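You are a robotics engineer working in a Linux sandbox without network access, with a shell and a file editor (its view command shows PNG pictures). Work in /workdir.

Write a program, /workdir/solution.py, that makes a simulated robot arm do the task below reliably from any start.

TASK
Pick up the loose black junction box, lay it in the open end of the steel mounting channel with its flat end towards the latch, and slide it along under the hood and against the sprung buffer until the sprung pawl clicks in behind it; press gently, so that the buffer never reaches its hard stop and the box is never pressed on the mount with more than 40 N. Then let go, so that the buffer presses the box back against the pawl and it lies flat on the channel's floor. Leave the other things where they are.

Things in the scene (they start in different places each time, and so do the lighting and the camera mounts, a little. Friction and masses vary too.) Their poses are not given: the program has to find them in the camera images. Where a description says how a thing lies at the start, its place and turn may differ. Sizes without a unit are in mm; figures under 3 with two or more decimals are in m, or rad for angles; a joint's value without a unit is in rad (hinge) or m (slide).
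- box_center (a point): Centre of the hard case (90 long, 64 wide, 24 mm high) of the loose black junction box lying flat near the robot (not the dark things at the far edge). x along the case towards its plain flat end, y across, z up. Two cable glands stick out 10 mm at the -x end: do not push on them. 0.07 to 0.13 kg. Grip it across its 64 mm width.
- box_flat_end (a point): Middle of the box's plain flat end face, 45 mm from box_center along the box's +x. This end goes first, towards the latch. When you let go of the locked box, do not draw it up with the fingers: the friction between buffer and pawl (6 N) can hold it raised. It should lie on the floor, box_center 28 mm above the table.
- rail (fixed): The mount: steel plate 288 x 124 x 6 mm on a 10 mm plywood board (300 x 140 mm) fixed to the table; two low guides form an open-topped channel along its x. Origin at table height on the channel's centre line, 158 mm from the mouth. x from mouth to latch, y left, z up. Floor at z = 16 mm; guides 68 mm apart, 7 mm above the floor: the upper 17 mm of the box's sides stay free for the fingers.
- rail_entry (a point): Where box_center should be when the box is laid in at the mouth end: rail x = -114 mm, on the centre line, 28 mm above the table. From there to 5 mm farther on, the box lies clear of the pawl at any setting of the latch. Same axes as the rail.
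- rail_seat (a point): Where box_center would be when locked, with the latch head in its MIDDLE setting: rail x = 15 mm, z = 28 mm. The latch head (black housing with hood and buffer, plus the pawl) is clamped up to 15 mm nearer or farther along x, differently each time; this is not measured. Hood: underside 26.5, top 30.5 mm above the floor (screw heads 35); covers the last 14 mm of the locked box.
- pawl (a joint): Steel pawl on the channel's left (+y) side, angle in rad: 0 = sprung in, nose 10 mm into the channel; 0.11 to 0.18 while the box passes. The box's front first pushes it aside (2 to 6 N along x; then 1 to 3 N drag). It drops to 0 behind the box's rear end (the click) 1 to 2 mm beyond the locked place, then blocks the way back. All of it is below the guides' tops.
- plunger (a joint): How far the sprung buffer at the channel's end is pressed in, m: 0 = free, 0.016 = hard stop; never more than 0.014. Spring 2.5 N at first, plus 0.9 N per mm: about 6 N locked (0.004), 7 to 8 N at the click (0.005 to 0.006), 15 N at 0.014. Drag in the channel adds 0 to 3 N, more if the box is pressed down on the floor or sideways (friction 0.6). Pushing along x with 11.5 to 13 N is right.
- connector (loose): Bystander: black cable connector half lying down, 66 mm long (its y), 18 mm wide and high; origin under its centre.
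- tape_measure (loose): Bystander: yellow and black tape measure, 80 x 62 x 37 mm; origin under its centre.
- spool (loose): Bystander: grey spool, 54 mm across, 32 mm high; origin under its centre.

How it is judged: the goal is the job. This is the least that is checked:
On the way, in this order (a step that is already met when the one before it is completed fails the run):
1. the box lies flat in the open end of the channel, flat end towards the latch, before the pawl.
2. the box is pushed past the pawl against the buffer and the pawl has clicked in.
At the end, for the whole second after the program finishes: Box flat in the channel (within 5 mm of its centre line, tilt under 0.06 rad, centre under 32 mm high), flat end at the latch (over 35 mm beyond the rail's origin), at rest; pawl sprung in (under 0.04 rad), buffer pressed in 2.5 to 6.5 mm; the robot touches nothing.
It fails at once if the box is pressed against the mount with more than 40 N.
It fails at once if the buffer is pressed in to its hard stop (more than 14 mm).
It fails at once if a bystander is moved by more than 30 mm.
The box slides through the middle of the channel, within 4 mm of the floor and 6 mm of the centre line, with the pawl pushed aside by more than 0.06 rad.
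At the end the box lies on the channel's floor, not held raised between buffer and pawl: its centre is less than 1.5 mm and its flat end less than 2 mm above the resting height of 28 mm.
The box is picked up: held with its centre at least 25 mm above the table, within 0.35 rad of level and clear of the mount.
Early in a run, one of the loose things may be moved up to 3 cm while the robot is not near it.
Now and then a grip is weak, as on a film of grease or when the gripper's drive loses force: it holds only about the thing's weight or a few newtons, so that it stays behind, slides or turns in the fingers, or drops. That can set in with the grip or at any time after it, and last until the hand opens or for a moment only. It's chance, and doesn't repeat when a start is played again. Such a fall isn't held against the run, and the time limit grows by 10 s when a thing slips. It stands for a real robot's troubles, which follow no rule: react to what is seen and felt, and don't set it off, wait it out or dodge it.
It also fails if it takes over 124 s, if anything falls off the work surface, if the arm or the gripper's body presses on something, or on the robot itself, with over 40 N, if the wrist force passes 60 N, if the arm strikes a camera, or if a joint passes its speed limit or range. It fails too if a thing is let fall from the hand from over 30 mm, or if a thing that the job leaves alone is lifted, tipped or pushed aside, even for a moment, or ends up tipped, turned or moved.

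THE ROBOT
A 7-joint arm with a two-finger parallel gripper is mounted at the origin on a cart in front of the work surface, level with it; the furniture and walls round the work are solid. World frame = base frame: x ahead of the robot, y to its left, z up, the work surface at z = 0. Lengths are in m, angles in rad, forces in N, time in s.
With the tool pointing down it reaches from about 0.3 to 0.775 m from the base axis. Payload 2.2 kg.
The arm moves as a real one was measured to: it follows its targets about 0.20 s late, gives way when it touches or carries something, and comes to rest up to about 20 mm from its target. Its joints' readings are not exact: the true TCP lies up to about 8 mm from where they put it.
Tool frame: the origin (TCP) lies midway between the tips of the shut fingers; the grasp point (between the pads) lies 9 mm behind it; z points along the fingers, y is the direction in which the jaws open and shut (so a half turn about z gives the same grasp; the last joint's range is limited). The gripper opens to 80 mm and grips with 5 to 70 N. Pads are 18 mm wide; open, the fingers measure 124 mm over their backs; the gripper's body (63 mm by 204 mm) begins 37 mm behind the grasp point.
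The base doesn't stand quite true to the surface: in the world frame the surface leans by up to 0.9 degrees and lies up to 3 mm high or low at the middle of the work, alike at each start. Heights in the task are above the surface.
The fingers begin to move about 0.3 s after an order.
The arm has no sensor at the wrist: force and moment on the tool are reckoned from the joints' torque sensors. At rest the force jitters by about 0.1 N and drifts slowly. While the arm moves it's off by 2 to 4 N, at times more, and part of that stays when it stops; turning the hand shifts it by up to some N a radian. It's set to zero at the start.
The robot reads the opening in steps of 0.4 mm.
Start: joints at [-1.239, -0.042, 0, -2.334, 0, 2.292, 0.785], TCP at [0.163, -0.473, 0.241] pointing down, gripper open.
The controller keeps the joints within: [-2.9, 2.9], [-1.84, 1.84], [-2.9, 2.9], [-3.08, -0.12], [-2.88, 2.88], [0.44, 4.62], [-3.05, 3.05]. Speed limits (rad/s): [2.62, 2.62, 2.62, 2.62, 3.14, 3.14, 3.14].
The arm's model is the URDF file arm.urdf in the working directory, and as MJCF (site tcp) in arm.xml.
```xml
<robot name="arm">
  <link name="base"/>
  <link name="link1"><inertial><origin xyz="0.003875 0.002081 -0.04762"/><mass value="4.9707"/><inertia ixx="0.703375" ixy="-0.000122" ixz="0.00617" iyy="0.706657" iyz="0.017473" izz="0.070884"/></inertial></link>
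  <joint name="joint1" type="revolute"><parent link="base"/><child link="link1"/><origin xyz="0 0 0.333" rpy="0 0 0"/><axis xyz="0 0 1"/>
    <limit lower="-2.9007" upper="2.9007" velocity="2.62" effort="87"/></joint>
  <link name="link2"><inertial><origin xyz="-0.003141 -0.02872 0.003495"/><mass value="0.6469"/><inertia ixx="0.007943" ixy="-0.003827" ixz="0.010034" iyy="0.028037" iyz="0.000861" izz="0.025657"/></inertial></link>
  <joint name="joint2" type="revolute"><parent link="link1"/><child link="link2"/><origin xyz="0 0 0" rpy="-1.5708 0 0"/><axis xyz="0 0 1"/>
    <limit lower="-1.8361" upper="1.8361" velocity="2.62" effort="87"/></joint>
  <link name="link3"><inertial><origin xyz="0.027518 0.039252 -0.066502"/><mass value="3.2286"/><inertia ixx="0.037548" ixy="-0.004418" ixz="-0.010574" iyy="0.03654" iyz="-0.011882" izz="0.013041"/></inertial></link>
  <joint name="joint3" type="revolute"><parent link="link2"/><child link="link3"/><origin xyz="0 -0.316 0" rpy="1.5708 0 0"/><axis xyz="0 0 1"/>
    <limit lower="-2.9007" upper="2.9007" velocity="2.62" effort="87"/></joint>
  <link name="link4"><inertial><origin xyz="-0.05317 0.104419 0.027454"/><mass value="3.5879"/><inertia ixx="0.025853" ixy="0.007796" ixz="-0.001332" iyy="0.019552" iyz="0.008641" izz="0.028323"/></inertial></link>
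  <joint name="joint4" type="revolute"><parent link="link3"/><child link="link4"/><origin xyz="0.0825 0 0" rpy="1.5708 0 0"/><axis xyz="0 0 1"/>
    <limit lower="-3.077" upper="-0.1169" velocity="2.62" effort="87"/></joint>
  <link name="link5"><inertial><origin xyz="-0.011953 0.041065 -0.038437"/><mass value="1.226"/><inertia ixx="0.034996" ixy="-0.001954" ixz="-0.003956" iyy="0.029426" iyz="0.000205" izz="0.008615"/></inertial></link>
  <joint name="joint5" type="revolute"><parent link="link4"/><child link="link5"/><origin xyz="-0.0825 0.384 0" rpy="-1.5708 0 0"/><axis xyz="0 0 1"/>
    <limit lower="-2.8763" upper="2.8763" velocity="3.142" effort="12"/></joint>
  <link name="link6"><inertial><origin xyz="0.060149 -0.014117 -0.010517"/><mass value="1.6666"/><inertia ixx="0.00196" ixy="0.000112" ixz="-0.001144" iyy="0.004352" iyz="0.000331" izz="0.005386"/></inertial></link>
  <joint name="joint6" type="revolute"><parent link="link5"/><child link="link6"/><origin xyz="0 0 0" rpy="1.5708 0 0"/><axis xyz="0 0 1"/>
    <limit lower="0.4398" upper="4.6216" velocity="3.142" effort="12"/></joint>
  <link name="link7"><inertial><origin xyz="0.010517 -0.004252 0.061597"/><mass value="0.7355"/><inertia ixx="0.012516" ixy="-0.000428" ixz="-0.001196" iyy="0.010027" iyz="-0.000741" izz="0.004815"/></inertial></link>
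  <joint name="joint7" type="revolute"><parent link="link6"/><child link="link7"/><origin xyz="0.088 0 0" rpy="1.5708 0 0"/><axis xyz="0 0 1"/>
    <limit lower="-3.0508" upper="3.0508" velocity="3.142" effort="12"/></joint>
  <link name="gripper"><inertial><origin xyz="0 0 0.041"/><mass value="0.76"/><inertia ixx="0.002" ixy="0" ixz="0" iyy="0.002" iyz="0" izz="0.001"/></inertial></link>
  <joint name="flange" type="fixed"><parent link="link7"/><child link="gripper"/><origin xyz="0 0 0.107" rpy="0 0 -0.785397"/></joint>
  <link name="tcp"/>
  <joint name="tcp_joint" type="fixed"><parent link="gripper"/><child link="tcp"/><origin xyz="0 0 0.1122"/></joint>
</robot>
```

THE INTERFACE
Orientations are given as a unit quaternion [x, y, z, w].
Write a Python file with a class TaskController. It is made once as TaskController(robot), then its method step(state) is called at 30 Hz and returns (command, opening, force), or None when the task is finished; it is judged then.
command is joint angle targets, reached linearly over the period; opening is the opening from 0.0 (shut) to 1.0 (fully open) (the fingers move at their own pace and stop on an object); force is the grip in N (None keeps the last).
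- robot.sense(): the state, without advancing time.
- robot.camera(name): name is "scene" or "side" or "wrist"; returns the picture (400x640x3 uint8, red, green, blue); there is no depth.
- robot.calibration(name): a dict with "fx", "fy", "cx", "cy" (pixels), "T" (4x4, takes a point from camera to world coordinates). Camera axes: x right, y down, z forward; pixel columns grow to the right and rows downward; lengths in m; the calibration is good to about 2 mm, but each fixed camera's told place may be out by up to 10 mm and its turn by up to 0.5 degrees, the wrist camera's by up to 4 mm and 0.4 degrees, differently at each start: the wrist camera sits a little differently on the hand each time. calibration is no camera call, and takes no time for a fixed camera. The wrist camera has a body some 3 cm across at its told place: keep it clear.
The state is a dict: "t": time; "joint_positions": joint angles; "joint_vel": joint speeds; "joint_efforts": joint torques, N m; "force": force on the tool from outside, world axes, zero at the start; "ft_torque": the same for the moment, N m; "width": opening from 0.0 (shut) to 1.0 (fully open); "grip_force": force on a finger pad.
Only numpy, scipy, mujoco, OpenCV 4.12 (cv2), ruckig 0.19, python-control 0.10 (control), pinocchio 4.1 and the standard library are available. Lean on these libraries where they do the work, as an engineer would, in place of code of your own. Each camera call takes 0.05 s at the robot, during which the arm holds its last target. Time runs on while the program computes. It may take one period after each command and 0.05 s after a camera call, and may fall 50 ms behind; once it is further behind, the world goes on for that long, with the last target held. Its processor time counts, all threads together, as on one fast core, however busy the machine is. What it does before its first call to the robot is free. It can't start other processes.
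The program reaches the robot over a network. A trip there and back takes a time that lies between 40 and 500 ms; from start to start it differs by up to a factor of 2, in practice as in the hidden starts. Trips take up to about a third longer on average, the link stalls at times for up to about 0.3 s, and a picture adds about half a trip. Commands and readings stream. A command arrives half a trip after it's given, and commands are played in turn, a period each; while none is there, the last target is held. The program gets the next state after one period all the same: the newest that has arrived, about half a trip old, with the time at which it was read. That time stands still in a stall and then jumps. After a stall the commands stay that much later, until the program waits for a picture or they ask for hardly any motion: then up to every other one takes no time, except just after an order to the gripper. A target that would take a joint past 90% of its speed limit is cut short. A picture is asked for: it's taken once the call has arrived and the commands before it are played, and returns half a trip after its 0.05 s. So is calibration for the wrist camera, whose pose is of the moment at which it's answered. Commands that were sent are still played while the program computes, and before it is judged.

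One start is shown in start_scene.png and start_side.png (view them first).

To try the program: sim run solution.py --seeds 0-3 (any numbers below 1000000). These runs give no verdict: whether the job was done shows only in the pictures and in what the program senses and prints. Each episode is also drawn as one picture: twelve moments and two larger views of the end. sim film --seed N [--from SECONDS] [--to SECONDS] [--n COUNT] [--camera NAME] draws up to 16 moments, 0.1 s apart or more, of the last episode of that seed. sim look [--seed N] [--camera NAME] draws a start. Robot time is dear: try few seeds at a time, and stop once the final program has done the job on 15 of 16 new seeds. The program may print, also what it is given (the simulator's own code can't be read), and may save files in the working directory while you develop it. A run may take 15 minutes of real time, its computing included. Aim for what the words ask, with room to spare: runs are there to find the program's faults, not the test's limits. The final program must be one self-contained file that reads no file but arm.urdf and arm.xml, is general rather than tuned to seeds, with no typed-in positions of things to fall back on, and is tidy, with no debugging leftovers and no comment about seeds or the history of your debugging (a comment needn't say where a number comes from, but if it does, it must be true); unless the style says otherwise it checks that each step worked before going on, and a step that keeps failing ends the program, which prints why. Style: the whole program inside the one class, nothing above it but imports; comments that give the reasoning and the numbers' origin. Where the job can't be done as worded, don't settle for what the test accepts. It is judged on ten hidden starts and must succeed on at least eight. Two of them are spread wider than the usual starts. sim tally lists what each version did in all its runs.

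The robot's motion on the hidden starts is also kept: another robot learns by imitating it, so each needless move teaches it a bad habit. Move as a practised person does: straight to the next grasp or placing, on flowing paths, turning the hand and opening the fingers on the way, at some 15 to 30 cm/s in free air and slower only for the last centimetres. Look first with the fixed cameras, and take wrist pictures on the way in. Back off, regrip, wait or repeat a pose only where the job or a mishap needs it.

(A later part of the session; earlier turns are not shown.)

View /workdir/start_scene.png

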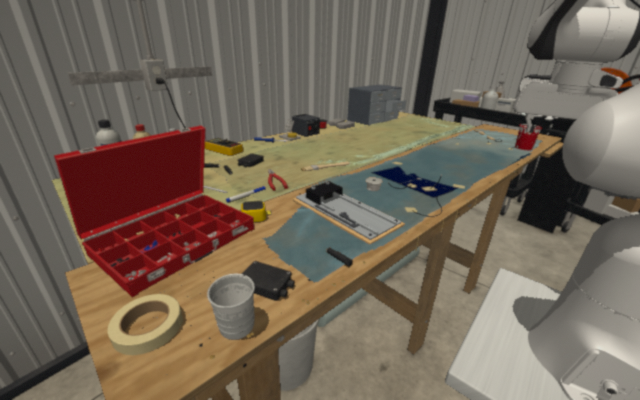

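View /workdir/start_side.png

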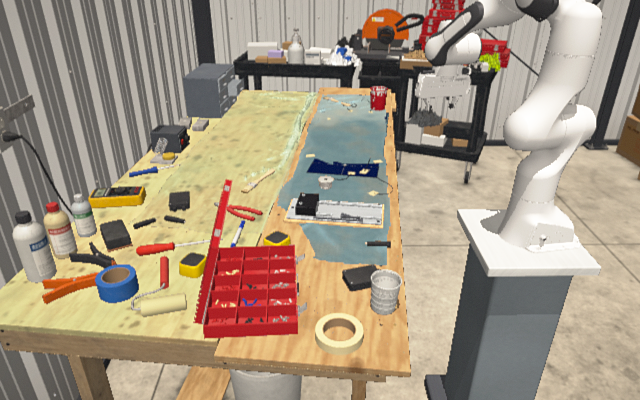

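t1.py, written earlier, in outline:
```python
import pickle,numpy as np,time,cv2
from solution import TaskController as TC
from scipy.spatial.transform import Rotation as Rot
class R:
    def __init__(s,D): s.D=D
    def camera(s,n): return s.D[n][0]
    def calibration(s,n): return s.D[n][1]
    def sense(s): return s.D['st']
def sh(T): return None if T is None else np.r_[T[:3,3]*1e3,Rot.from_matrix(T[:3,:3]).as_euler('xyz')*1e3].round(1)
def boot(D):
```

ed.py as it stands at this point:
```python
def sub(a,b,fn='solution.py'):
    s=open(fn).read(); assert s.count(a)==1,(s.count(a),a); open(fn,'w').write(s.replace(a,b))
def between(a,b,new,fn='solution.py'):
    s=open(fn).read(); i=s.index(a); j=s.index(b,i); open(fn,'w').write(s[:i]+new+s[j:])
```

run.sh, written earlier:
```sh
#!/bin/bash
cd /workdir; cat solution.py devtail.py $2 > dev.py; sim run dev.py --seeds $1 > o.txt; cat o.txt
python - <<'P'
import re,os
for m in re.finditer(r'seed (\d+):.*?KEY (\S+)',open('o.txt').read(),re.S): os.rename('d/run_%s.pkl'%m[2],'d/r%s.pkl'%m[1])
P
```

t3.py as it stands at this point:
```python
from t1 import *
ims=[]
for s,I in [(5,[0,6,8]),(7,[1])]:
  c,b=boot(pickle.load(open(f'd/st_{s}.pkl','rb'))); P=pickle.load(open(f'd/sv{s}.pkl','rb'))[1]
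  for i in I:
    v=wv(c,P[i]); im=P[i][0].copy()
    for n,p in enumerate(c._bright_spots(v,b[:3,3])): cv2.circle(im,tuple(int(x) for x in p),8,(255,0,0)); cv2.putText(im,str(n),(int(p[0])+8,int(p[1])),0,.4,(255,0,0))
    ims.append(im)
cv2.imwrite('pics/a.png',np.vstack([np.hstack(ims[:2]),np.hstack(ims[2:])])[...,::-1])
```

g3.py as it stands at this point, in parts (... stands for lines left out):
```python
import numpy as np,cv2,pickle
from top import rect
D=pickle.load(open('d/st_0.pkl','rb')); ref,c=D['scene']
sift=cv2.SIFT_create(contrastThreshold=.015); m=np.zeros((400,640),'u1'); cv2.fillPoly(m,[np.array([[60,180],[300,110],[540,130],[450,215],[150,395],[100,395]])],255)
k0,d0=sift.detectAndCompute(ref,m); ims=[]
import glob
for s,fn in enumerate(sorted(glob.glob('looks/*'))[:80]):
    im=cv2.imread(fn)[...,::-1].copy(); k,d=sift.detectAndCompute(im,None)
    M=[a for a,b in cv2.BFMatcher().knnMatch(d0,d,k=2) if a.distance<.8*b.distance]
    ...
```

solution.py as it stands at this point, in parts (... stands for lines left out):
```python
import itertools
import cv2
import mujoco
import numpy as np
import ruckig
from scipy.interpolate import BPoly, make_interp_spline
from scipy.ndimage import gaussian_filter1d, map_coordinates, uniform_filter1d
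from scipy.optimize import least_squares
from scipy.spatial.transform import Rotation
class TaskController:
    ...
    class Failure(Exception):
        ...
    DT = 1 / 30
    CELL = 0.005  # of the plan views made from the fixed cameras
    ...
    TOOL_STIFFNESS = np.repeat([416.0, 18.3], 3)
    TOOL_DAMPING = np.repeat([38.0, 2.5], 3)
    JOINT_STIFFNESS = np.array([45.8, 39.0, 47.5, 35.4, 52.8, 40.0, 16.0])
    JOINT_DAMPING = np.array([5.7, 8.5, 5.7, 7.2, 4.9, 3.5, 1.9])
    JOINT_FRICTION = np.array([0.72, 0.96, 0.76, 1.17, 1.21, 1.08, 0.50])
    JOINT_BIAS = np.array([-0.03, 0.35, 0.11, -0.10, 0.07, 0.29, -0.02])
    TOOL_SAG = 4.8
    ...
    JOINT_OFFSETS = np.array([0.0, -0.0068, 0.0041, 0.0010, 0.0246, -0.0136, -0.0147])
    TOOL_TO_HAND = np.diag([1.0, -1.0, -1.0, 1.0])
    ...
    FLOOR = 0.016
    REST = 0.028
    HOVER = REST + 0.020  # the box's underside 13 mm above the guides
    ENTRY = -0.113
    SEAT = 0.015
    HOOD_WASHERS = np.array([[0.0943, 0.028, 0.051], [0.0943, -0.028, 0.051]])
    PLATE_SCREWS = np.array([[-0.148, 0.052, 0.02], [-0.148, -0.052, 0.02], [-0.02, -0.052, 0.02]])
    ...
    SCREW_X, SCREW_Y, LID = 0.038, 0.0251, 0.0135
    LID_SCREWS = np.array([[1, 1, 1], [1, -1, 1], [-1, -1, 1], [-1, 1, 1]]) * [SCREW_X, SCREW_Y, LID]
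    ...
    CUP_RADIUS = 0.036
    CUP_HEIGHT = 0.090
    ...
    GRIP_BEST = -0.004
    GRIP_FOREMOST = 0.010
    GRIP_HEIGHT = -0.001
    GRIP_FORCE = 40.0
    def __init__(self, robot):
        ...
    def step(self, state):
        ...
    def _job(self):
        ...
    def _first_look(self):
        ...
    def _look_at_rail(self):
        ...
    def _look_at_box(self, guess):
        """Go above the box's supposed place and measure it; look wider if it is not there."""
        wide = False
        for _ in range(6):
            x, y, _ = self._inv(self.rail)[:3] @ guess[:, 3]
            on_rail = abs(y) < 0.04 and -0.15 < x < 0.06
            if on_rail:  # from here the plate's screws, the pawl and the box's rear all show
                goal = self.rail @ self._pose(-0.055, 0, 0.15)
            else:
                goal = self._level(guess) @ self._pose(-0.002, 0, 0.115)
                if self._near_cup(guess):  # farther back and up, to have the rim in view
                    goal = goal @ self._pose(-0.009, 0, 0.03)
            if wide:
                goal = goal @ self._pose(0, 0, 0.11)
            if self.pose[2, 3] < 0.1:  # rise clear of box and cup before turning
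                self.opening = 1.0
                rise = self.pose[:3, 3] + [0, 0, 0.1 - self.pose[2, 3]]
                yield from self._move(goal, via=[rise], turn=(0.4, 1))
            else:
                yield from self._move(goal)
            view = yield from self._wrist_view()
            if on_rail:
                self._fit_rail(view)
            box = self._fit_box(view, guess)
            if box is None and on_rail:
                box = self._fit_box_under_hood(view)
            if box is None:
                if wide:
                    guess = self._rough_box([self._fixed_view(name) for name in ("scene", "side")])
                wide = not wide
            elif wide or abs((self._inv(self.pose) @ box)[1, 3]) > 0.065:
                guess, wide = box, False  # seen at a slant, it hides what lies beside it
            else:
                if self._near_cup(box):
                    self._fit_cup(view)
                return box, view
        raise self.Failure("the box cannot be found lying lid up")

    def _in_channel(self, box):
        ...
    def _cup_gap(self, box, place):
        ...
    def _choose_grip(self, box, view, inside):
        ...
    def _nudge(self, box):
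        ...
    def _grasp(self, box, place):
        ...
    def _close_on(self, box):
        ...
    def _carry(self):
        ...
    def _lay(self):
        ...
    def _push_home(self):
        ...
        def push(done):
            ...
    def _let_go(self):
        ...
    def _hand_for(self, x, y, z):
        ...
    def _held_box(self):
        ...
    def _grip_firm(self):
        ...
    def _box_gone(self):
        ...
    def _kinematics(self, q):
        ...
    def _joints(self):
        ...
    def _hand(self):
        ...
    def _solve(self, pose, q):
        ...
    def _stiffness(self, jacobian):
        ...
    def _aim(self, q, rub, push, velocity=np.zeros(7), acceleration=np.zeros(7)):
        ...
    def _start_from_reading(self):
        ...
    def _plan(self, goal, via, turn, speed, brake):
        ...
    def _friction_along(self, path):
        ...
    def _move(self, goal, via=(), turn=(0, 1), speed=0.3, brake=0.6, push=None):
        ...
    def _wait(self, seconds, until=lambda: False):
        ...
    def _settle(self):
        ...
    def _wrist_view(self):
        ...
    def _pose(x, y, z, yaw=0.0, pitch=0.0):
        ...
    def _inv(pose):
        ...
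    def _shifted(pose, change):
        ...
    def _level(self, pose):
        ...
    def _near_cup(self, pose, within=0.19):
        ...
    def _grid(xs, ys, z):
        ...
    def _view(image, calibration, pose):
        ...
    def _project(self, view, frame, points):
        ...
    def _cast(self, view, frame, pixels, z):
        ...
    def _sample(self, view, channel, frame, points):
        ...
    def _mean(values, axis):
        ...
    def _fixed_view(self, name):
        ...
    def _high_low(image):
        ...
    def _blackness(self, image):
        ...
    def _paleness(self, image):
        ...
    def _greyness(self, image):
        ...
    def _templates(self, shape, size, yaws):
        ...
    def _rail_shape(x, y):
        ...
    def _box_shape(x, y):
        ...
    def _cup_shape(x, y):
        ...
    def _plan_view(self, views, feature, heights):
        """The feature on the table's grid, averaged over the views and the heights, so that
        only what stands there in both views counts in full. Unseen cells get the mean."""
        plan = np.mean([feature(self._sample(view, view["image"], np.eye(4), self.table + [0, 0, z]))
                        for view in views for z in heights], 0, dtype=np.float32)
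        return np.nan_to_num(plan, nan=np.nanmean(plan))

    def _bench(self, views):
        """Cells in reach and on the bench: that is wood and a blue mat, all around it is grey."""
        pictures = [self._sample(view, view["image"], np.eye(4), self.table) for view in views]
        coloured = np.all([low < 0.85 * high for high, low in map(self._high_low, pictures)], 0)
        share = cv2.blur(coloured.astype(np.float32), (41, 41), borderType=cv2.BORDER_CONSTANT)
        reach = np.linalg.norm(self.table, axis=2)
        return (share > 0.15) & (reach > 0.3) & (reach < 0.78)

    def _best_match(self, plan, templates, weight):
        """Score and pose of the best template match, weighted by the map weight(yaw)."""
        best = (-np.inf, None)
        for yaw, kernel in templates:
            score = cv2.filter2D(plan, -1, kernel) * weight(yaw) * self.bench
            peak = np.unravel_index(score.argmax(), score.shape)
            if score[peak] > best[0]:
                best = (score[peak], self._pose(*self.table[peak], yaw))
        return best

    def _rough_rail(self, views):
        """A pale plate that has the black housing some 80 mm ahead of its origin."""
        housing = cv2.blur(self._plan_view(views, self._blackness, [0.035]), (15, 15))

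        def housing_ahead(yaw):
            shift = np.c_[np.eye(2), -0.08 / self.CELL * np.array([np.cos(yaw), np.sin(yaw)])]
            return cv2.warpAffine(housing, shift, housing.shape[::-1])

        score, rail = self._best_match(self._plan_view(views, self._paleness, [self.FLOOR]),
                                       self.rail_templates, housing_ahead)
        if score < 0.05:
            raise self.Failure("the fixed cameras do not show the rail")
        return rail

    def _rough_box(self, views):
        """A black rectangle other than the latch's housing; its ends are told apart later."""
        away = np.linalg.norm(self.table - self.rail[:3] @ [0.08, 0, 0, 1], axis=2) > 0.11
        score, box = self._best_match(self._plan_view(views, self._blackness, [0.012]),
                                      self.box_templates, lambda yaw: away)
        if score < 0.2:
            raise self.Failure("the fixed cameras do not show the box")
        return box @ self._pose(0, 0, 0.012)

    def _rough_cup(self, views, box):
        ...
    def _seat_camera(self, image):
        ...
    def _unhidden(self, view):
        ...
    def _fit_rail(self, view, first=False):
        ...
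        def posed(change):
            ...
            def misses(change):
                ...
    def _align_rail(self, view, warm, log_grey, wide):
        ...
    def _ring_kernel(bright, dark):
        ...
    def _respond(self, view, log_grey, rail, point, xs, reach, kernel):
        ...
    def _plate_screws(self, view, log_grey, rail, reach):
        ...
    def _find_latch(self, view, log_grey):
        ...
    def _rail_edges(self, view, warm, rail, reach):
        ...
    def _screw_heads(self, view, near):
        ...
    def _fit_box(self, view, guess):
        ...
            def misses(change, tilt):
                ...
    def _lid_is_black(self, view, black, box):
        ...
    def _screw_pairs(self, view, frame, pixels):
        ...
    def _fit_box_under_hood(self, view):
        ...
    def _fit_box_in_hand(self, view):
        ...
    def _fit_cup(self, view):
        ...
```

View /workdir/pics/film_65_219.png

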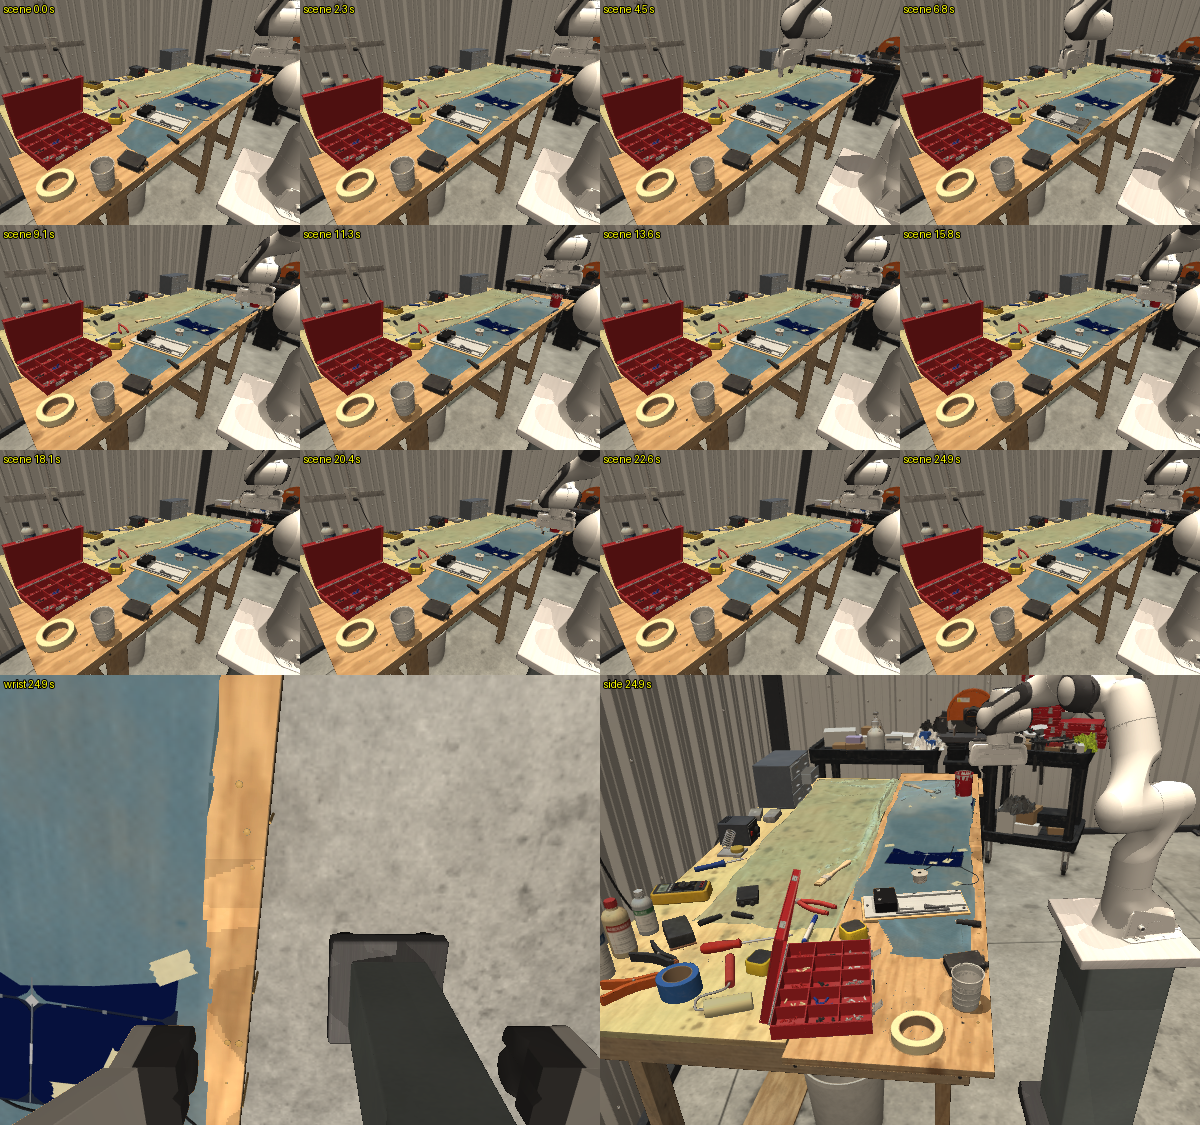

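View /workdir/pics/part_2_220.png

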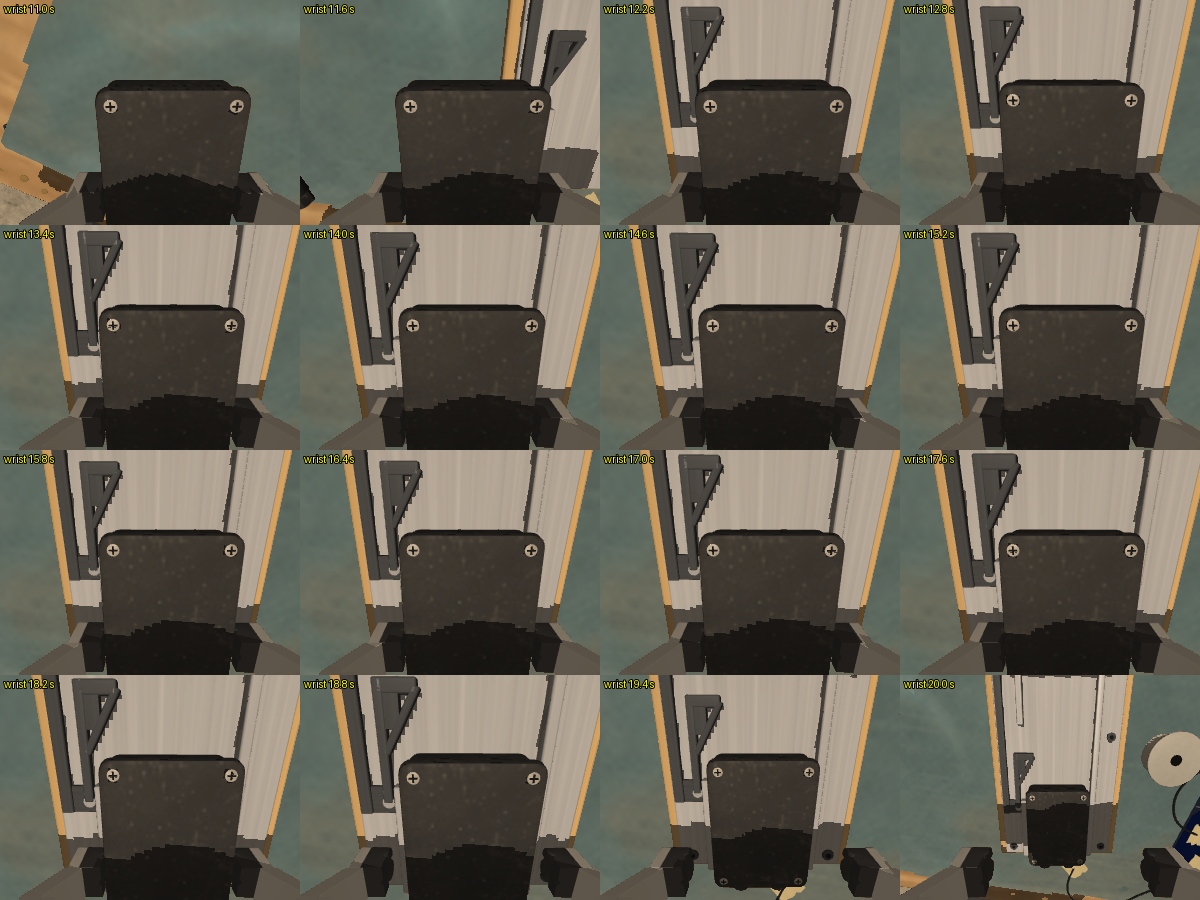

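```bash
cd /workdir && cat > stop.py <<'E'
_D=TaskController
class TaskController(_D):
    def _job(s):
        s._aim(s._joints(), np.zeros(7), np.zeros(3)); s._first_look(); yield
E
./run.sh 219 stop.py | grep rough
cat > t12.py <<'E'
import pickle,numpy as np,cv2,sys,glob
from solution import TaskController as TC
from t1 import R,sh
def boot(fn):
    D=pickle.load(open(fn,'rb'))
    if 'raw' in D: r=D['raw']; D={n:(r[n],r['cal'+n]) for n in ('scene','side','wrist')}; D['st']=r['st']
    c=TC(R(D)); c.state=D['st']; c._aim(c._joints(),np.zeros(7),np.zeros(3)); c._first_look(); return c
if __name__=='__main__':
    c=boot('d/r219.pkl'); views=[c._fixed_view(n) for n in ('scene','side')]
    plan=c._plan_view(views,c._blackness,[.012])
    S=np.max([cv2.filter2D(plan,-1,k) for y,k in c.box_templates],0)
    g=lambda a:np.repeat(np.clip(a*200,0,255)[...,None],3,2)
    P=[np.nan_to_num(c._sample(v,v['image'],np.eye(4),c.table+[0,0,.012])) for v in views]
    im=np.hstack(P+[g(np.nan_to_num(c._blackness(c._sample(v,v['image'],np.eye(4),c.table+[0,0,.012])))) for v in views]+[g(plan),g(S),g(c.bench*1.)])
    cv2.imwrite('pics/a.png',cv2.resize(im[...,::-1].astype('u1'),None,fx=2,fy=2))
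    print(sh(c.box),(S*c.bench).max(),S[150:190,20:70].max())
E
python t12.py
```

View /workdir/pics/a.png

```text
    0.00 rough [ 540.  -105.   130.9] [  240.   -640.  -1570.8] None mount [74.95 12.74 92.31] trip 0.44
[  240.   -640.     12.      0.      0.  -1570.8] 0.86284274 0.5172004
```

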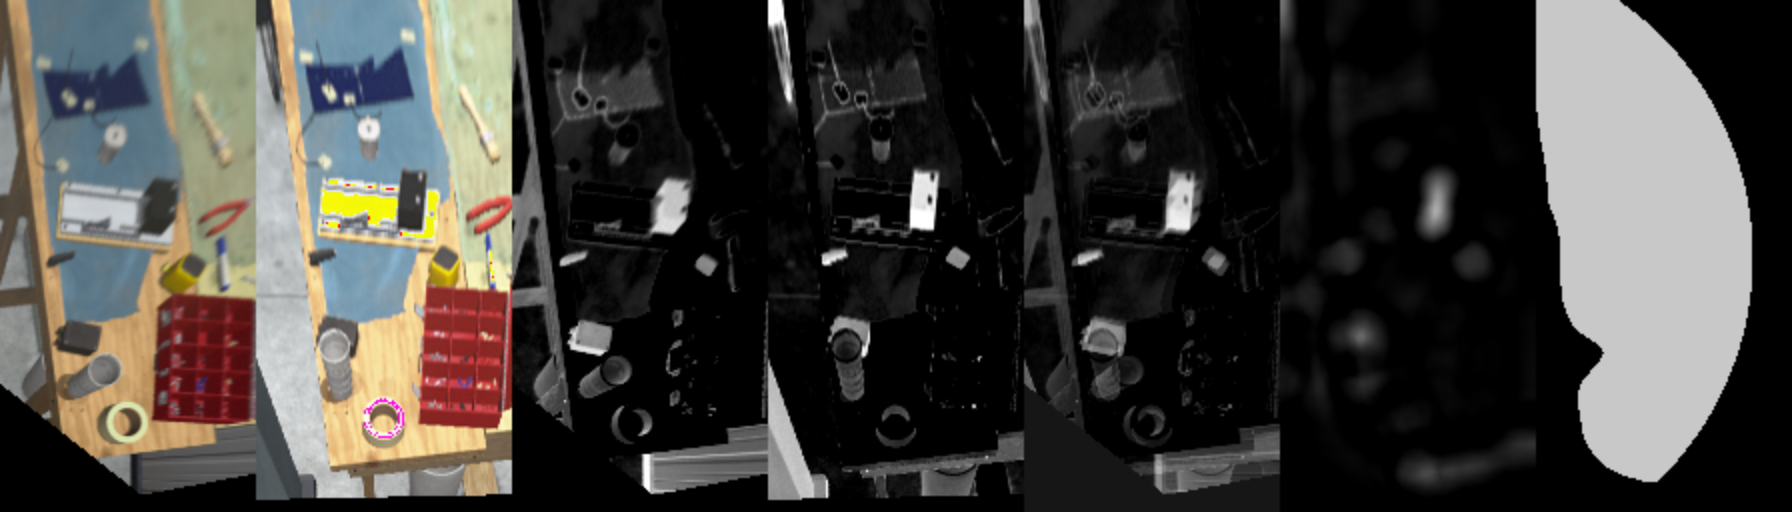

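```bash
cd /workdir && cat > t13.py <<'E'
from t12 import *
np.set_printoptions(precision=2)
fs=sorted(glob.glob('d/st_*.pkl'))+[f for f in sorted(glob.glob('d/r[0-9]*.pkl')) if int(f[3:-4])>13]
W,cal=pickle.load(open('d/looks.pkl','rb'))
for f in fs:
    c=boot(f); views=[c._fixed_view(n) for n in ('scene','side')]
    plan=c._plan_view(views,c._blackness,[.012])
    away = np.linalg.norm(c.table - c.rail[:3] @ [0.08, 0, 0, 1], axis=2) > 0.11
    pictures = [c._sample(view, view["image"], np.eye(4), c.table) for view in views]
    coloured = np.all([low < 0.85 * high for high, low in map(c._high_low, pictures)], 0)
    share = cv2.blur(coloured.astype(np.float32), (41, 41), borderType=cv2.BORDER_CONSTANT)
    def top(S):
        S=S.copy(); o=[]
        for k in range(3):
            p=np.unravel_index(S.argmax(),S.shape); o.append('%.2f@(%d,%d)sh%.2f'%(S[p],*(c.table[p][:2]*1e3),share[p])); S[np.linalg.norm(c.table-c.table[p],axis=2)<.07]=0
        return ' '.join(o)
    S=np.max([cv2.filter2D(plan,-1,k,borderType=cv2.BORDER_CONSTANT) for y,k in c.box_templates],0)*away*c.bench
    # rail margin
    housing = cv2.blur(c._plan_view(views, c._blackness, [0.035]), (15, 15))
    def ha(yaw):
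        shift = np.c_[np.eye(2), -0.08 / c.CELL * np.array([np.cos(yaw), np.sin(yaw)])]
        return cv2.warpAffine(housing, shift, housing.shape[::-1])
    pl=c._plan_view(views, c._paleness, [c.FLOOR])
    Rr=np.max([cv2.filter2D(pl,-1,k,borderType=cv2.BORDER_CONSTANT)*ha(y) for y,k in c.rail_templates],0)*c.bench
    Rr2=Rr*(np.linalg.norm(c.table-c.rail[:3,3],axis=2)>.12)
    print(f[2:-4].ljust(6),top(S),'| rail %.2f vs %.2f'%(Rr.max(),Rr2.max()),c.cup)
E
python t13.py
```

```text
st_0   0.62@(515,95)sh0.56 0.43@(250,-595)sh0.22 0.28@(715,40)sh0.87 | rail 0.34 vs 0.19 [0.45 0.31]
st_1   0.89@(515,195)sh0.40 0.32@(435,50)sh0.67 0.27@(715,35)sh0.75 | rail 0.39 vs 0.39 [0.45 0.32]
st_10  0.65@(435,135)sh0.34 0.40@(255,-590)sh0.21 0.23@(590,-429)sh0.80 | rail 0.23 vs 0.13 [0.45 0.32]
st_11  0.65@(570,65)sh0.63 0.31@(270,-600)sh0.18 0.29@(760,20)sh0.83 | rail 0.38 vs 0.11 [0.47 0.31]
st_12  0.90@(550,110)sh0.72 0.41@(450,300)sh0.39 0.32@(260,-600)sh0.21 | rail 0.42 vs 0.14 [0.46 0.31]
st_13  0.94@(550,115)sh0.68 0.37@(435,15)sh0.66 0.35@(445,300)sh0.39 | rail 0.44 vs 0.20 [0.45 0.31]
st_2   0.74@(525,200)sh0.47 0.54@(265,-595)sh0.23 0.31@(775,40)sh0.80 | rail 0.39 vs 0.30 [0.46 0.32]
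st_3   0.84@(500,150)sh0.44 0.39@(450,305)sh0.43 0.31@(445,25)sh0.71 | rail 0.35 vs 0.24 [0.45 0.32]
st_4   0.69@(490,125)sh0.67 0.44@(265,-595)sh0.24 0.26@(450,305)sh0.40 | rail 0.39 vs 0.17 [0.46 0.31]
st_5   0.78@(460,185)sh0.39 0.59@(265,-595)sh0.26 0.44@(455,305)sh0.40 | rail 0.49 vs 0.29 [0.46 0.31]
st_6   0.76@(535,85)sh0.66 0.36@(260,-595)sh0.26 0.26@(710,5)sh0.85 | rail 0.41 vs 0.20 [0.46 0.32]
st_7   0.65@(530,230)sh0.50 0.39@(265,-595)sh0.21 0.34@(445,315)sh0.36 | rail 0.37 vs 0.24 [0.46 0.31]
st_8   0.60@(470,120)sh0.55 0.23@(255,-595)sh0.26 0.22@(285,-149)sh0.24 | rail 0.31 vs 0.24 [0.45 0.31]
st_9   0.66@(445,165)sh0.41 0.55@(265,-595)sh0.22 0.28@(450,320)sh0.36 | rail 0.30 vs 0.29 [0.46 0.31]
r20    0.79@(505,175)sh0.42 0.29@(430,30)sh0.66 0.28@(735,-24)sh0.86 | rail 0.43 vs 0.19 [0.46 0.3 ]
r202   0.86@(540,220)sh0.50 0.41@(255,-595)sh0.23 0.31@(765,35)sh0.84 | rail 0.37 vs 0.26 [0.45 0.32]
r203   0.67@(545,240)sh0.54 0.28@(445,65)sh0.83 0.27@(760,15)sh0.83 | rail 0.37 vs 0.21 [0.45 0.32]
r209   0.66@(495,215)sh0.35 0.29@(250,-595)sh0.21 0.28@(730,20)sh0.84 | rail 0.35 vs 0.20 [0.46 0.31]
r21    0.79@(570,145)sh0.61 0.44@(250,-595)sh0.26 0.31@(450,310)sh0.42 | rail 0.38 vs 0.16 [0.45 0.32]
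r219   0.52@(440,195)sh0.37 0.39@(260,-595)sh0.24 0.32@(635,-204)sh0.47 | rail 0.36 vs 0.14 None
r22    0.57@(520,105)sh0.67 0.30@(575,525)sh0.32 0.29@(260,-595)sh0.24 | rail 0.30 vs 0.19 [0.45 0.32]
r23    0.69@(470,60)sh0.65 0.37@(645,-349)sh0.42 0.34@(260,-600)sh0.20 | rail 0.38 vs 0.19 [0.46 0.31]
r24    0.84@(540,105)sh0.66 0.34@(450,305)sh0.37 0.31@(575,525)sh0.34 | rail 0.49 vs 0.25 [0.46 0.32]
r25    0.78@(530,190)sh0.49 0.29@(455,50)sh0.68 0.29@(585,515)sh0.32 | rail 0.33 vs 0.30 [0.45 0.31]
```

```bash
cd /workdir && cat > t13.py <<'E'
from t12 import *
np.set_printoptions(precision=2)
fs=sorted(glob.glob('d/st_*.pkl'))+[f for f in sorted(glob.glob('d/r[0-9]*.pkl')) if int(f[3:-4])>13]
def pv(c,views,feature,heights,p):
    plan=np.mean([feature(c._sample(v,v['image'],np.eye(4),c.table+[0,0,z]))**p for v in views for z in heights],0,dtype=np.float32)**(1/p)
    return np.nan_to_num(plan,nan=np.nanmean(plan))
for f in fs:
    c=boot(f); views=[c._fixed_view(n) for n in ('scene','side')]
    away = np.linalg.norm(c.table - c.rail[:3] @ [0.08, 0, 0, 1], axis=2) > 0.11
    def top(S,r,Y=None):
        S=S.copy(); o=[]
        for k in range(2):
            p=np.unravel_index(S.argmax(),S.shape); o.append('%.2f@(%4d,%4d%s)'%(S[p],*(c.table[p][:2]*1e3),'' if Y is None else ',%3d'%(Y[p]*7.5))); S[np.linalg.norm(c.table-c.table[p],axis=2)<r]=0
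        return ' '.join(o)
    o=[]
    for p in (.5,):
        plan=pv(c,views,c._blackness,[.012],p)
        S=np.max([cv2.filter2D(plan,-1,k,borderType=cv2.BORDER_CONSTANT) for y,k in c.box_templates],0)*away*c.bench
        o.append(top(S,.07))
    for p,bt in ((1,cv2.BORDER_DEFAULT),(.5,cv2.BORDER_DEFAULT),(.5,cv2.BORDER_CONSTANT)):
        housing = cv2.blur(pv(c,views, c._blackness, [0.035],p), (15, 15))
        def ha(yaw):
            shift = np.c_[np.eye(2), -0.08 / c.CELL * np.array([np.cos(yaw), np.sin(yaw)])]
            return cv2.warpAffine(housing, shift, housing.shape[::-1])
        pl=pv(c,views, c._paleness, [c.FLOOR],p)
        Rr=np.array([cv2.filter2D(pl-pl.mean(),-1,k,borderType=bt)*ha(y) for y,k in c.rail_templates])
        o.append(top(Rr.max(0)*c.bench,.06,Rr.argmax(0)))
    print(f[2:-4].ljust(6),' | '.join(o))
E
python t13.py
```

```text
st_0   0.63@( 515,  90) 0.32@( 250,-595) | 0.34@( 585,-204,345) 0.13@( 610,-259, 45) | 0.33@( 585,-204,345) 0.12@( 600,-264, 45) | 0.33@( 585,-204,345) 0.12@( 600,-264, 45)
st_1   0.91@( 510, 195) 0.31@( 435,  45) | 0.35@( 580, -84,  7) 0.26@( 725, -24,217) | 0.33@( 580, -89,  0) 0.26@( 725, -24,217) | 0.33@( 580, -89,  0) 0.29@( 730, -19,210)
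st_10  0.66@( 430, 135) 0.28@( 255,-590) | 0.23@( 550,-129,345) 0.09@( 625, -54,270) | 0.22@( 550,-129,345) 0.09@( 620, -49,270) | 0.22@( 550,-129,345) 0.09@( 620, -49,270)
st_11  0.66@( 570,  65) 0.23@( 755,  20) | 0.38@( 640,-224,345) 0.15@( 630,-284, 22) | 0.36@( 640,-224,345) 0.14@( 630,-284, 22) | 0.36@( 640,-224,345) 0.14@( 630,-284, 22)
st_12  0.90@( 550, 110) 0.40@( 450, 300) | 0.42@( 625,-234,345) 0.14@( 570, 215,262) | 0.41@( 625,-234,345) 0.14@( 565, 205,255) | 0.41@( 625,-234,345) 0.14@( 565, 205,255)
st_13  0.94@( 550, 115) 0.37@( 435,  15) | 0.44@( 545,-134,345) 0.22@( 630, -59,262) | 0.43@( 545,-134,345) 0.21@( 630, -59,262) | 0.43@( 545,-134,345) 0.21@( 630, -59,262)
st_2   0.73@( 520, 195) 0.35@( 265,-595) | 0.39@( 600, -59,345) 0.17@( 765,  -9,217) | 0.36@( 600, -59,345) 0.16@( 765,  -9,217) | 0.36@( 600, -59,345) 0.19@( 755, -24,217)
st_3   0.86@( 500, 150) 0.38@( 450, 305) | 0.35@( 550,-209,  0) 0.11@( 520, 250,247) | 0.33@( 550,-209,  0) 0.12@( 545, 235,232) | 0.33@( 550,-209,  0) 0.13@( 395, 180,  0)
st_4   0.70@( 490, 125) 0.37@( 265,-595) | 0.39@( 655,-214,345) 0.11@( 715,-139,285) | 0.38@( 655,-209,345) 0.11@( 715,-139,285) | 0.38@( 655,-209,345) 0.11@( 715,-139,285)
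st_5   0.80@( 460, 185) 0.57@( 265,-595) | 0.49@( 575,-154,345) 0.15@( 645, -64,270) | 0.47@( 570,-149,345) 0.14@( 645, -64,270) | 0.47@( 570,-149,345) 0.16@( 730,-174,165)
st_6   0.76@( 535,  85) 0.34@( 260,-595) | 0.41@( 575,-149,352) 0.17@( 715, -59,232) | 0.41@( 575,-149,352) 0.16@( 715, -59,232) | 0.41@( 575,-149,352) 0.17@( 715, -59,232)
st_7   0.66@( 530, 230) 0.34@( 450, 315) | 0.37@( 570,-114,345) 0.18@( 710, -39,225) | 0.35@( 570,-114,345) 0.18@( 705, -59,232) | 0.35@( 570,-114,345) 0.19@( 715, -39,225)
st_8   0.61@( 475, 120) 0.22@( 255,-595) | 0.31@( 565,-104,  0) 0.15@( 625, -14,285) | 0.30@( 560, -99,  0) 0.15@( 625, -14,285) | 0.30@( 560, -99,  0) 0.15@( 725, -34,202)
st_9   0.65@( 445, 165) 0.38@( 265,-590) | 0.30@( 580, -89,  0) 0.18@( 725, -14,217) | 0.28@( 585, -74,  0) 0.17@( 730, -19,217) | 0.28@( 585, -74,  0) 0.21@( 730, -14,217)
r20    0.82@( 505, 175) 0.29@( 425,  30) | 0.43@( 630,-249,352) 0.16@( 535, 290,247) | 0.41@( 635,-249,352) 0.15@( 535, 290,247) | 0.41@( 635,-249,352) 0.15@( 535, 290,247)
r202   0.87@( 540, 220) 0.33@( 255,-595) | 0.37@( 595,-234,  0) 0.14@( 540,-259,  7) | 0.36@( 595,-234,  0) 0.13@( 540,-259,  7) | 0.36@( 595,-234,  0) 0.13@( 540,-259,  7)
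r203   0.61@( 545, 240) 0.26@( 450,  90) | 0.37@( 585,-149,345) 0.14@( 730, -64,225) | 0.34@( 585,-149,345) 0.12@( 500,-139,172) | 0.34@( 585,-149,345) 0.14@( 730, -64,225)
r209   0.67@( 495, 215) 0.25@( 430,  70) | 0.35@( 545,-169,345) 0.11@( 560,-274, 52) | 0.34@( 545,-164,345) 0.11@( 560,-274, 52) | 0.34@( 545,-164,345) 0.11@( 560,-274, 52)
r21    0.81@( 570, 140) 0.42@( 250,-595) | 0.38@( 645,-219,345) 0.14@( 575, 235,270) | 0.36@( 645,-219,345) 0.14@( 570, 235,262) | 0.36@( 645,-219,345) 0.14@( 570, 235,262)
r219   0.50@( 440, 195) 0.32@( 635,-204) | 0.36@( 540,-104,  7) 0.14@( 610, -14,277) | 0.34@( 545,-104,  7) 0.13@( 610, -14,277) | 0.34@( 545,-104,  7) 0.13@( 610, -14,277)
r22    0.58@( 525, 100) 0.26@( 570, 530) | 0.30@( 570,-124,  0) 0.12@( 635, -49,277) | 0.27@( 575,-124,  0) 0.11@( 635, -49,277) | 0.27@( 575,-124,  0) 0.13@( 725, -34,225)
r23    0.70@( 470,  55) 0.38@( 645,-349) | 0.38@( 555,-219,345) 0.14@( 530,-274,  7) | 0.37@( 555,-219,345) 0.14@( 530,-274,  7) | 0.37@( 555,-219,345) 0.14@( 530,-274,  7)
r24    0.85@( 540, 105) 0.32@( 450, 305) | 0.49@( 585,-139,352) 0.18@( 650, -34,277) | 0.48@( 585,-139,352) 0.18@( 655, -49,277) | 0.48@( 585,-139,352) 0.18@( 655, -49,277)
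r25    0.77@( 530, 190) 0.29@( 455,  55) | 0.33@( 565, -79,352) 0.23@( 705, -34,217) | 0.32@( 565, -79,352) 0.23@( 705, -34,217) | 0.32@( 565, -79,352) 0.24@( 710, -34,217)
```

```bash
cd /workdir && cp solution.py v65.py && cat > e.py <<'E'
from ed import *
between('''    def _bench(''','''    def _best_match''','''    def _bench(self, views):
        """Cells in reach and on the bench. That is wood and coloured mats, and all around it is
        grey or black, so its outline is the hull of the large coloured areas."""
        pictures = [self._sample(view, view["image"], np.eye(4), self.table) for view in views]
        coloured = np.all([(low < 0.85 * high) & (high > 50) for high, low in map(self._high_low, pictures)], 0)
        large = cv2.morphologyEx(coloured.astype(np.uint8), cv2.MORPH_OPEN, np.ones((9, 9)), borderValue=0)
        if not large.any():
            raise self.Failure("the fixed cameras do not show the bench")
        cv2.fillConvexPoly(large, cv2.convexHull(cv2.findNonZero(large)), 1)
        reach = np.linalg.norm(self.table, axis=2)
        return np.float32(large * (reach > 0.3) * (reach < 0.78))

''')
between('''        """A pale plate that has''','''        if score < 0.05''','''        """A pale plate with the black housing some 80 mm ahead of its origin and the entry in reach."""
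        housing = cv2.blur(self._plan_view(views, self._blackness, [0.035]), (15, 15))

        def ahead(plan, distance, yaw):
            shift = np.c_[np.eye(2), -distance / self.CELL * np.array([np.cos(yaw), np.sin(yaw)])]
            return cv2.warpAffine(plan, shift, plan.shape[::-1])

        score, rail = self._best_match(self._plan_view(views, self._paleness, [self.FLOOR]), self.rail_templates,
                                       lambda yaw: ahead(housing, 0.08, yaw) * ahead(self.bench, self.ENTRY, yaw))
''')
E
python e.py
cat > t13.py <<'E'
from t12 import *
np.set_printoptions(precision=2)
fs=sorted(glob.glob('d/st_*.pkl'))+[f for f in sorted(glob.glob('d/r[0-9]*.pkl')) if int(f[3:-4])>13]
def spy(self,plan,templates,weight):
    A=np.array([cv2.filter2D(plan,-1,k)*weight(y)*self.bench for y,k in templates]); S=A.max(0); o=[]
    for k in range(2):
        p=np.unravel_index(S.argmax(),S.shape); o.append('%.2f@(%4d,%4d)'%(S[p],*(self.table[p][:2]*1e3))); S[np.linalg.norm(self.table-self.table[p],axis=2)<.07]=0
    self.o=getattr(self,'o',[])+[' '.join(o)]
    return old(self,plan,templates,weight)
old=TC._best_match; TC._best_match=spy
ims=[]
for f in fs:
    c=boot(f); print(f[2:-4].ljust(6),' | '.join(c.o))
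    v=c._fixed_view('scene'); P=np.nan_to_num(c._sample(v,v['image'],np.eye(4),c.table))
    P=np.clip(P,0,255)*(0.45+.55*c.bench[...,None]); ims.append(P)
cv2.imwrite('pics/a.png',np.vstack([np.hstack(ims[:12]),np.hstack(ims[12:24])])[...,::-1])
E
python t13.py
```

View /workdir/pics/a.png

```text
st_0   0.34@( 585,-204) 0.11@( 600,-274) | 0.62@( 515,  95) 0.28@( 715,  40) | 0.65@( 450, 310) 0.24@( 385,-254)
st_1   0.35@( 580, -84) 0.17@( 625,  10) | 0.89@( 515, 195) 0.32@( 435,  50) | 0.68@( 450, 315) 0.29@( 395,-204)
st_10  0.23@( 550,-124) 0.09@( 625, -54) | 0.65@( 435, 135) 0.23@( 590,-429) | 0.66@( 450, 320) 0.28@( 505, 145)
st_11  0.38@( 640,-224) 0.12@( 630,-294) | 0.65@( 570,  65) 0.29@( 760,  20) | 0.63@( 465, 305) 0.19@( 400,-304)
st_12  0.42@( 625,-234) 0.14@( 570, 215) | 0.90@( 550, 110) 0.41@( 450, 300) | 0.62@( 455, 310) 0.26@( 400,-259)
st_13  0.44@( 545,-134) 0.22@( 630, -59) | 0.94@( 550, 115) 0.37@( 435,  15) | 0.67@( 450, 310) 0.24@( 385,-269)
st_2   0.39@( 600, -59) 0.14@( 655,   5) | 0.74@( 525, 200) 0.31@( 775,  40) | 0.59@( 460, 315) 0.17@( 435,-139)
st_3   0.35@( 550,-209) 0.11@( 520, 250) | 0.84@( 500, 150) 0.39@( 450, 305) | 0.68@( 450, 315) 0.25@( 555, 100)
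st_4   0.39@( 655,-214) 0.11@( 715,-139) | 0.69@( 490, 125) 0.26@( 450, 305) | 0.68@( 455, 310) 0.19@( 755,  15)
st_5   0.49@( 575,-154) 0.15@( 645, -64) | 0.78@( 460, 185) 0.44@( 455, 305) | 0.44@( 460, 310) 0.17@( 465, -19)
st_6   0.41@( 575,-149) 0.15@( 715, -64) | 0.76@( 535,  85) 0.26@( 710,   5) | 0.69@( 455, 315) 0.32@( 510,-314)
st_7   0.37@( 570,-114) 0.18@( 705, -59) | 0.65@( 530, 230) 0.34@( 445, 315) | 0.66@( 455, 310) 0.13@( 540, 110)
st_8   0.31@( 565,-104) 0.15@( 625, -14) | 0.60@( 470, 120) 0.22@( 410,   5) | 0.65@( 450, 310) 0.33@( 530,-294)
st_9   0.30@( 580, -89) 0.14@( 635,  10) | 0.66@( 445, 165) 0.28@( 450, 320) | 0.61@( 455, 310) 0.16@( 475,  10)
r20    0.43@( 630,-249) 0.16@( 535, 290) | 0.79@( 505, 175) 0.29@( 430,  30) | 0.66@( 460, 300) 0.23@( 540, 100)
r202   0.37@( 595,-234) 0.13@( 485,-259) | 0.86@( 540, 220) 0.31@( 765,  35) | 0.67@( 450, 315) 0.23@( 535, 120)
r203   0.37@( 585,-149) 0.13@( 500,-139) | 0.67@( 545, 240) 0.28@( 445,  65) | 0.63@( 450, 315) 0.28@( 550, 115)
r209   0.35@( 545,-169) 0.11@( 560,-274) | 0.66@( 495, 215) 0.28@( 730,  20) | 0.67@( 455, 310) 0.25@( 535, 115)
r21    0.38@( 645,-219) 0.14@( 575, 235) | 0.79@( 570, 145) 0.31@( 450, 310) | 0.59@( 445, 315) 0.29@( 385,-229)
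r219   0.36@( 540,-104) 0.14@( 610, -14) | 0.52@( 440, 195) 0.32@( 635,-204) | 0.65@( 450, 315) 0.15@( 750,  10)
r22    0.30@( 570,-124) 0.12@( 635, -49) | 0.57@( 520, 105) 0.25@( 440, 300) | 0.66@( 450, 315) 0.25@( 520,-279)
r23    0.38@( 555,-219) 0.13@( 475, 180) | 0.69@( 470,  60) 0.37@( 645,-349) | 0.66@( 455, 310) 0.24@( 540, 100)
r24    0.49@( 585,-139) 0.18@( 650, -34) | 0.84@( 540, 105) 0.34@( 450, 305) | 0.64@( 455, 315) 0.29@( 495,-309)
r25    0.33@( 565, -79) 0.21@( 695, -39) | 0.78@( 530, 190) 0.29@( 455,  50) | 0.66@( 445, 310) 0.22@( 385,-199)
[ WARN:0@25.924] global loadsave.cpp:1063 imwrite_ Unsupported depth image for selected encoder is fallbacked to CV_8U.
```

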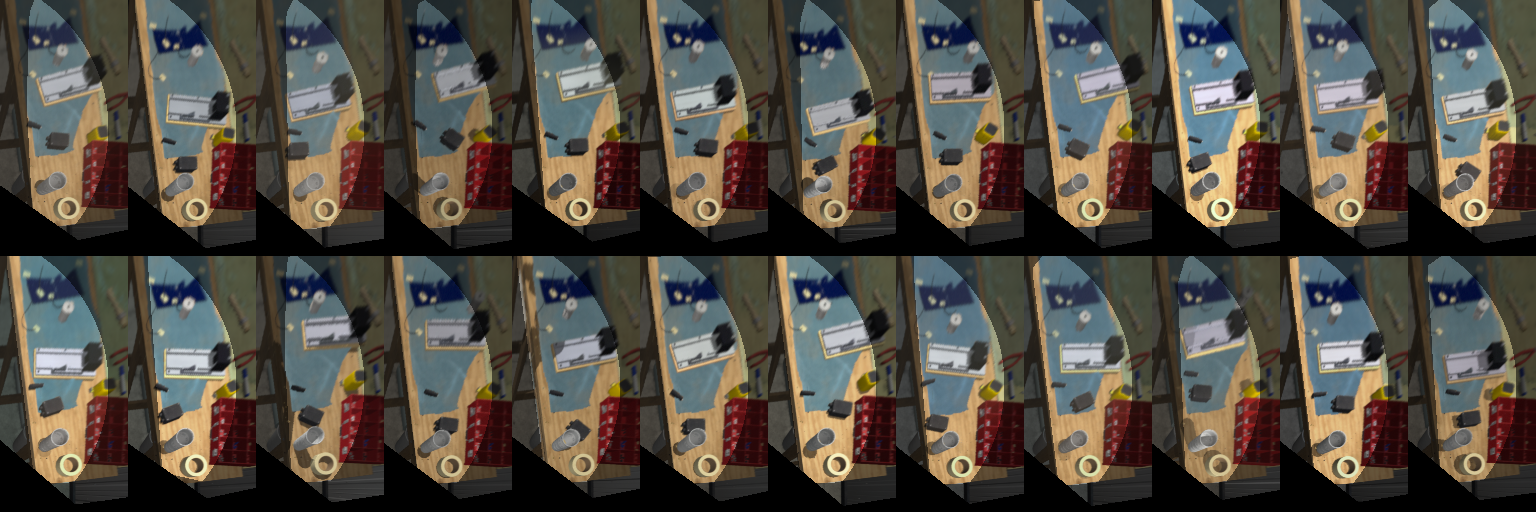

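```bash
cd /workdir && cat > e.py <<'E'
from ed import *
sub('''        reach = np.linalg.norm(self.table, axis=2)
        return np.float32(large * (reach''','''        reach = np.linalg.norm(self.table, axis=2)
        return np.float32(cv2.dilate(large, np.ones((9, 9))) * (reach''')
sub('''grey or black, so its outline is the hull of the large coloured areas."""''','''grey or black, so its outline is the hull of the large coloured areas, plus 20 mm."""''')
between('''    def _rough_box(''','''        if score < 0.2:''','''    def _rough_box(self, views, searched=()):
        """A black rectangle other than the latch's housing; its ends are told apart later.
        Places that the wrist camera has searched in vain count half."""
        weight = 1.0 * (np.linalg.norm(self.table - self.rail[:3] @ [0.08, 0, 0, 1], axis=2) > 0.13)
        for place in searched:
            weight[np.linalg.norm(self.table - place[:3, 3], axis=2) < 0.08] /= 2
        score, box = self._best_match(self._plan_view(views, self._blackness, [0.012]),
                                      self.box_templates, lambda yaw: weight)
''')
sub('''        wide = False
        for _ in range(6):''','''        wide, searched = False, []
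        for _ in range(6):''')
sub('''                    guess = self._rough_box([self._fixed_view(name) for name in ("scene", "side")])
''','''                    searched.append(guess)
                    guess = self._rough_box([self._fixed_view(name) for name in ("scene", "side")], searched)
''')
E
python e.py; python t13.py 2>&1 | cut -c1-90
cat > t14.py <<'E'
from t12 import *
np.set_printoptions(precision=2,suppress=True,linewidth=200)
W,cal=pickle.load(open('d/looks.pkl','rb')); c=boot('d/st_0.pkl'); o=[]
for w in W:
    c.robot.D['scene']=(w,cal); v=[c._fixed_view('scene')]; c.bench=c._bench(v); c.rail=c._rough_rail(v); b=c._rough_box(v); cup=c._rough_cup(v,b)
    o.append(np.r_[sh(c.rail)[[0,1,5]],sh(b)[[0,1,5]],cup*1e3 if cup is not None else [0,0]])
o=np.array(o); print(np.percentile(o,[0,3,10,50,90,97,100],axis=0))
E
python t14.py; awk 'length>120{print FNR": "length}' solution.py
```

```text
[ WARN:0@25.319] global loadsave.cpp:1063 imwrite_ Unsupported depth image for selected en
st_0   0.34@( 585,-204) 0.11@( 600,-274) | 0.62@( 515,  95) 0.28@( 715,  40) | 0.65@( 450,
st_1   0.35@( 580, -84) 0.17@( 625,  10) | 0.89@( 515, 195) 0.38@( 255,-640) | 0.68@( 450,
st_10  0.23@( 550,-124) 0.09@( 625, -54) | 0.65@( 435, 135) 0.23@( 590,-429) | 0.66@( 450,
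st_11  0.38@( 640,-224) 0.12@( 630,-294) | 0.65@( 570,  65) 0.29@( 760,  20) | 0.63@( 465,
st_12  0.42@( 625,-234) 0.14@( 570, 215) | 0.90@( 550, 110) 0.41@( 450, 300) | 0.62@( 455,
st_13  0.44@( 545,-134) 0.22@( 630, -59) | 0.94@( 550, 115) 0.44@( 255,-640) | 0.67@( 450,
st_2   0.39@( 600, -59) 0.14@( 655,   5) | 0.74@( 525, 200) 0.31@( 775,  40) | 0.59@( 460,
st_3   0.35@( 550,-209) 0.11@( 520, 250) | 0.84@( 500, 150) 0.39@( 450, 305) | 0.68@( 450,
st_4   0.39@( 655,-214) 0.11@( 715,-139) | 0.69@( 490, 125) 0.27@( 270,-635) | 0.68@( 455,
st_5   0.49@( 575,-154) 0.15@( 645, -64) | 0.78@( 460, 185) 0.44@( 455, 305) | 0.44@( 460,
st_6   0.41@( 575,-149) 0.15@( 715, -64) | 0.76@( 535,  85) 0.48@( 255,-640) | 0.69@( 455,
st_7   0.37@( 570,-114) 0.18@( 705, -59) | 0.65@( 530, 230) 0.34@( 445, 315) | 0.66@( 455,
st_8   0.31@( 565,-104) 0.15@( 625, -14) | 0.60@( 470, 120) 0.26@( 255,-640) | 0.65@( 450,
st_9   0.30@( 580, -89) 0.14@( 635,  10) | 0.66@( 445, 165) 0.28@( 450, 320) | 0.61@( 455,
r20    0.43@( 630,-249) 0.16@( 535, 290) | 0.79@( 505, 175) 0.29@( 430,  30) | 0.66@( 460,
r202   0.37@( 595,-234) 0.13@( 485,-259) | 0.86@( 540, 220) 0.34@( 260,-615) | 0.67@( 450,
r203   0.37@( 585,-149) 0.13@( 500,-139) | 0.67@( 545, 240) 0.38@( 245,-640) | 0.63@( 450,
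r209   0.35@( 545,-169) 0.11@( 560,-274) | 0.66@( 495, 215) 0.28@( 260,-635) | 0.67@( 455,
r21    0.38@( 645,-219) 0.14@( 575, 235) | 0.79@( 570, 145) 0.57@( 250,-600) | 0.59@( 445,
r219   0.36@( 540,-104) 0.14@( 610, -14) | 0.52@( 440, 195) 0.24@( 410,  -9) | 0.65@( 450,
r22    0.30@( 570,-124) 0.12@( 635, -49) | 0.57@( 520, 105) 0.25@( 440, 300) | 0.66@( 450,
r23    0.38@( 555,-219) 0.13@( 475, 180) | 0.69@( 470,  60) 0.31@( 760,  20) | 0.66@( 455,
r24    0.49@( 585,-139) 0.18@( 650, -34) | 0.84@( 540, 105) 0.34@( 450, 305) | 0.64@( 455,
r25    0.33@( 565, -79) 0.21@( 695, -39) | 0.78@( 530, 190) 0.29@( 455,  50) | 0.66@( 445,
[[ 490.   -255.   -261.8   420.     45.   -916.3   240.   -200.  ]
 [ 500.   -236.3  -261.8   440.     55.   -736.97  440.    296.85]
 [ 505.   -220.5  -261.8   449.5    79.5  -654.5   445.    305.  ]
 [ 552.5  -170.   -130.9   490.    155.      0.    445.    305.  ]
 [ 585.5  -105.    130.9   555.    201.    392.7   450.    310.  ]
 [ 595.    -81.85  130.9   568.15  238.15  606.07  453.15  310.  ]
 [ 635.    -65.    261.8   575.    250.    916.3   480.    310.  ]]
```

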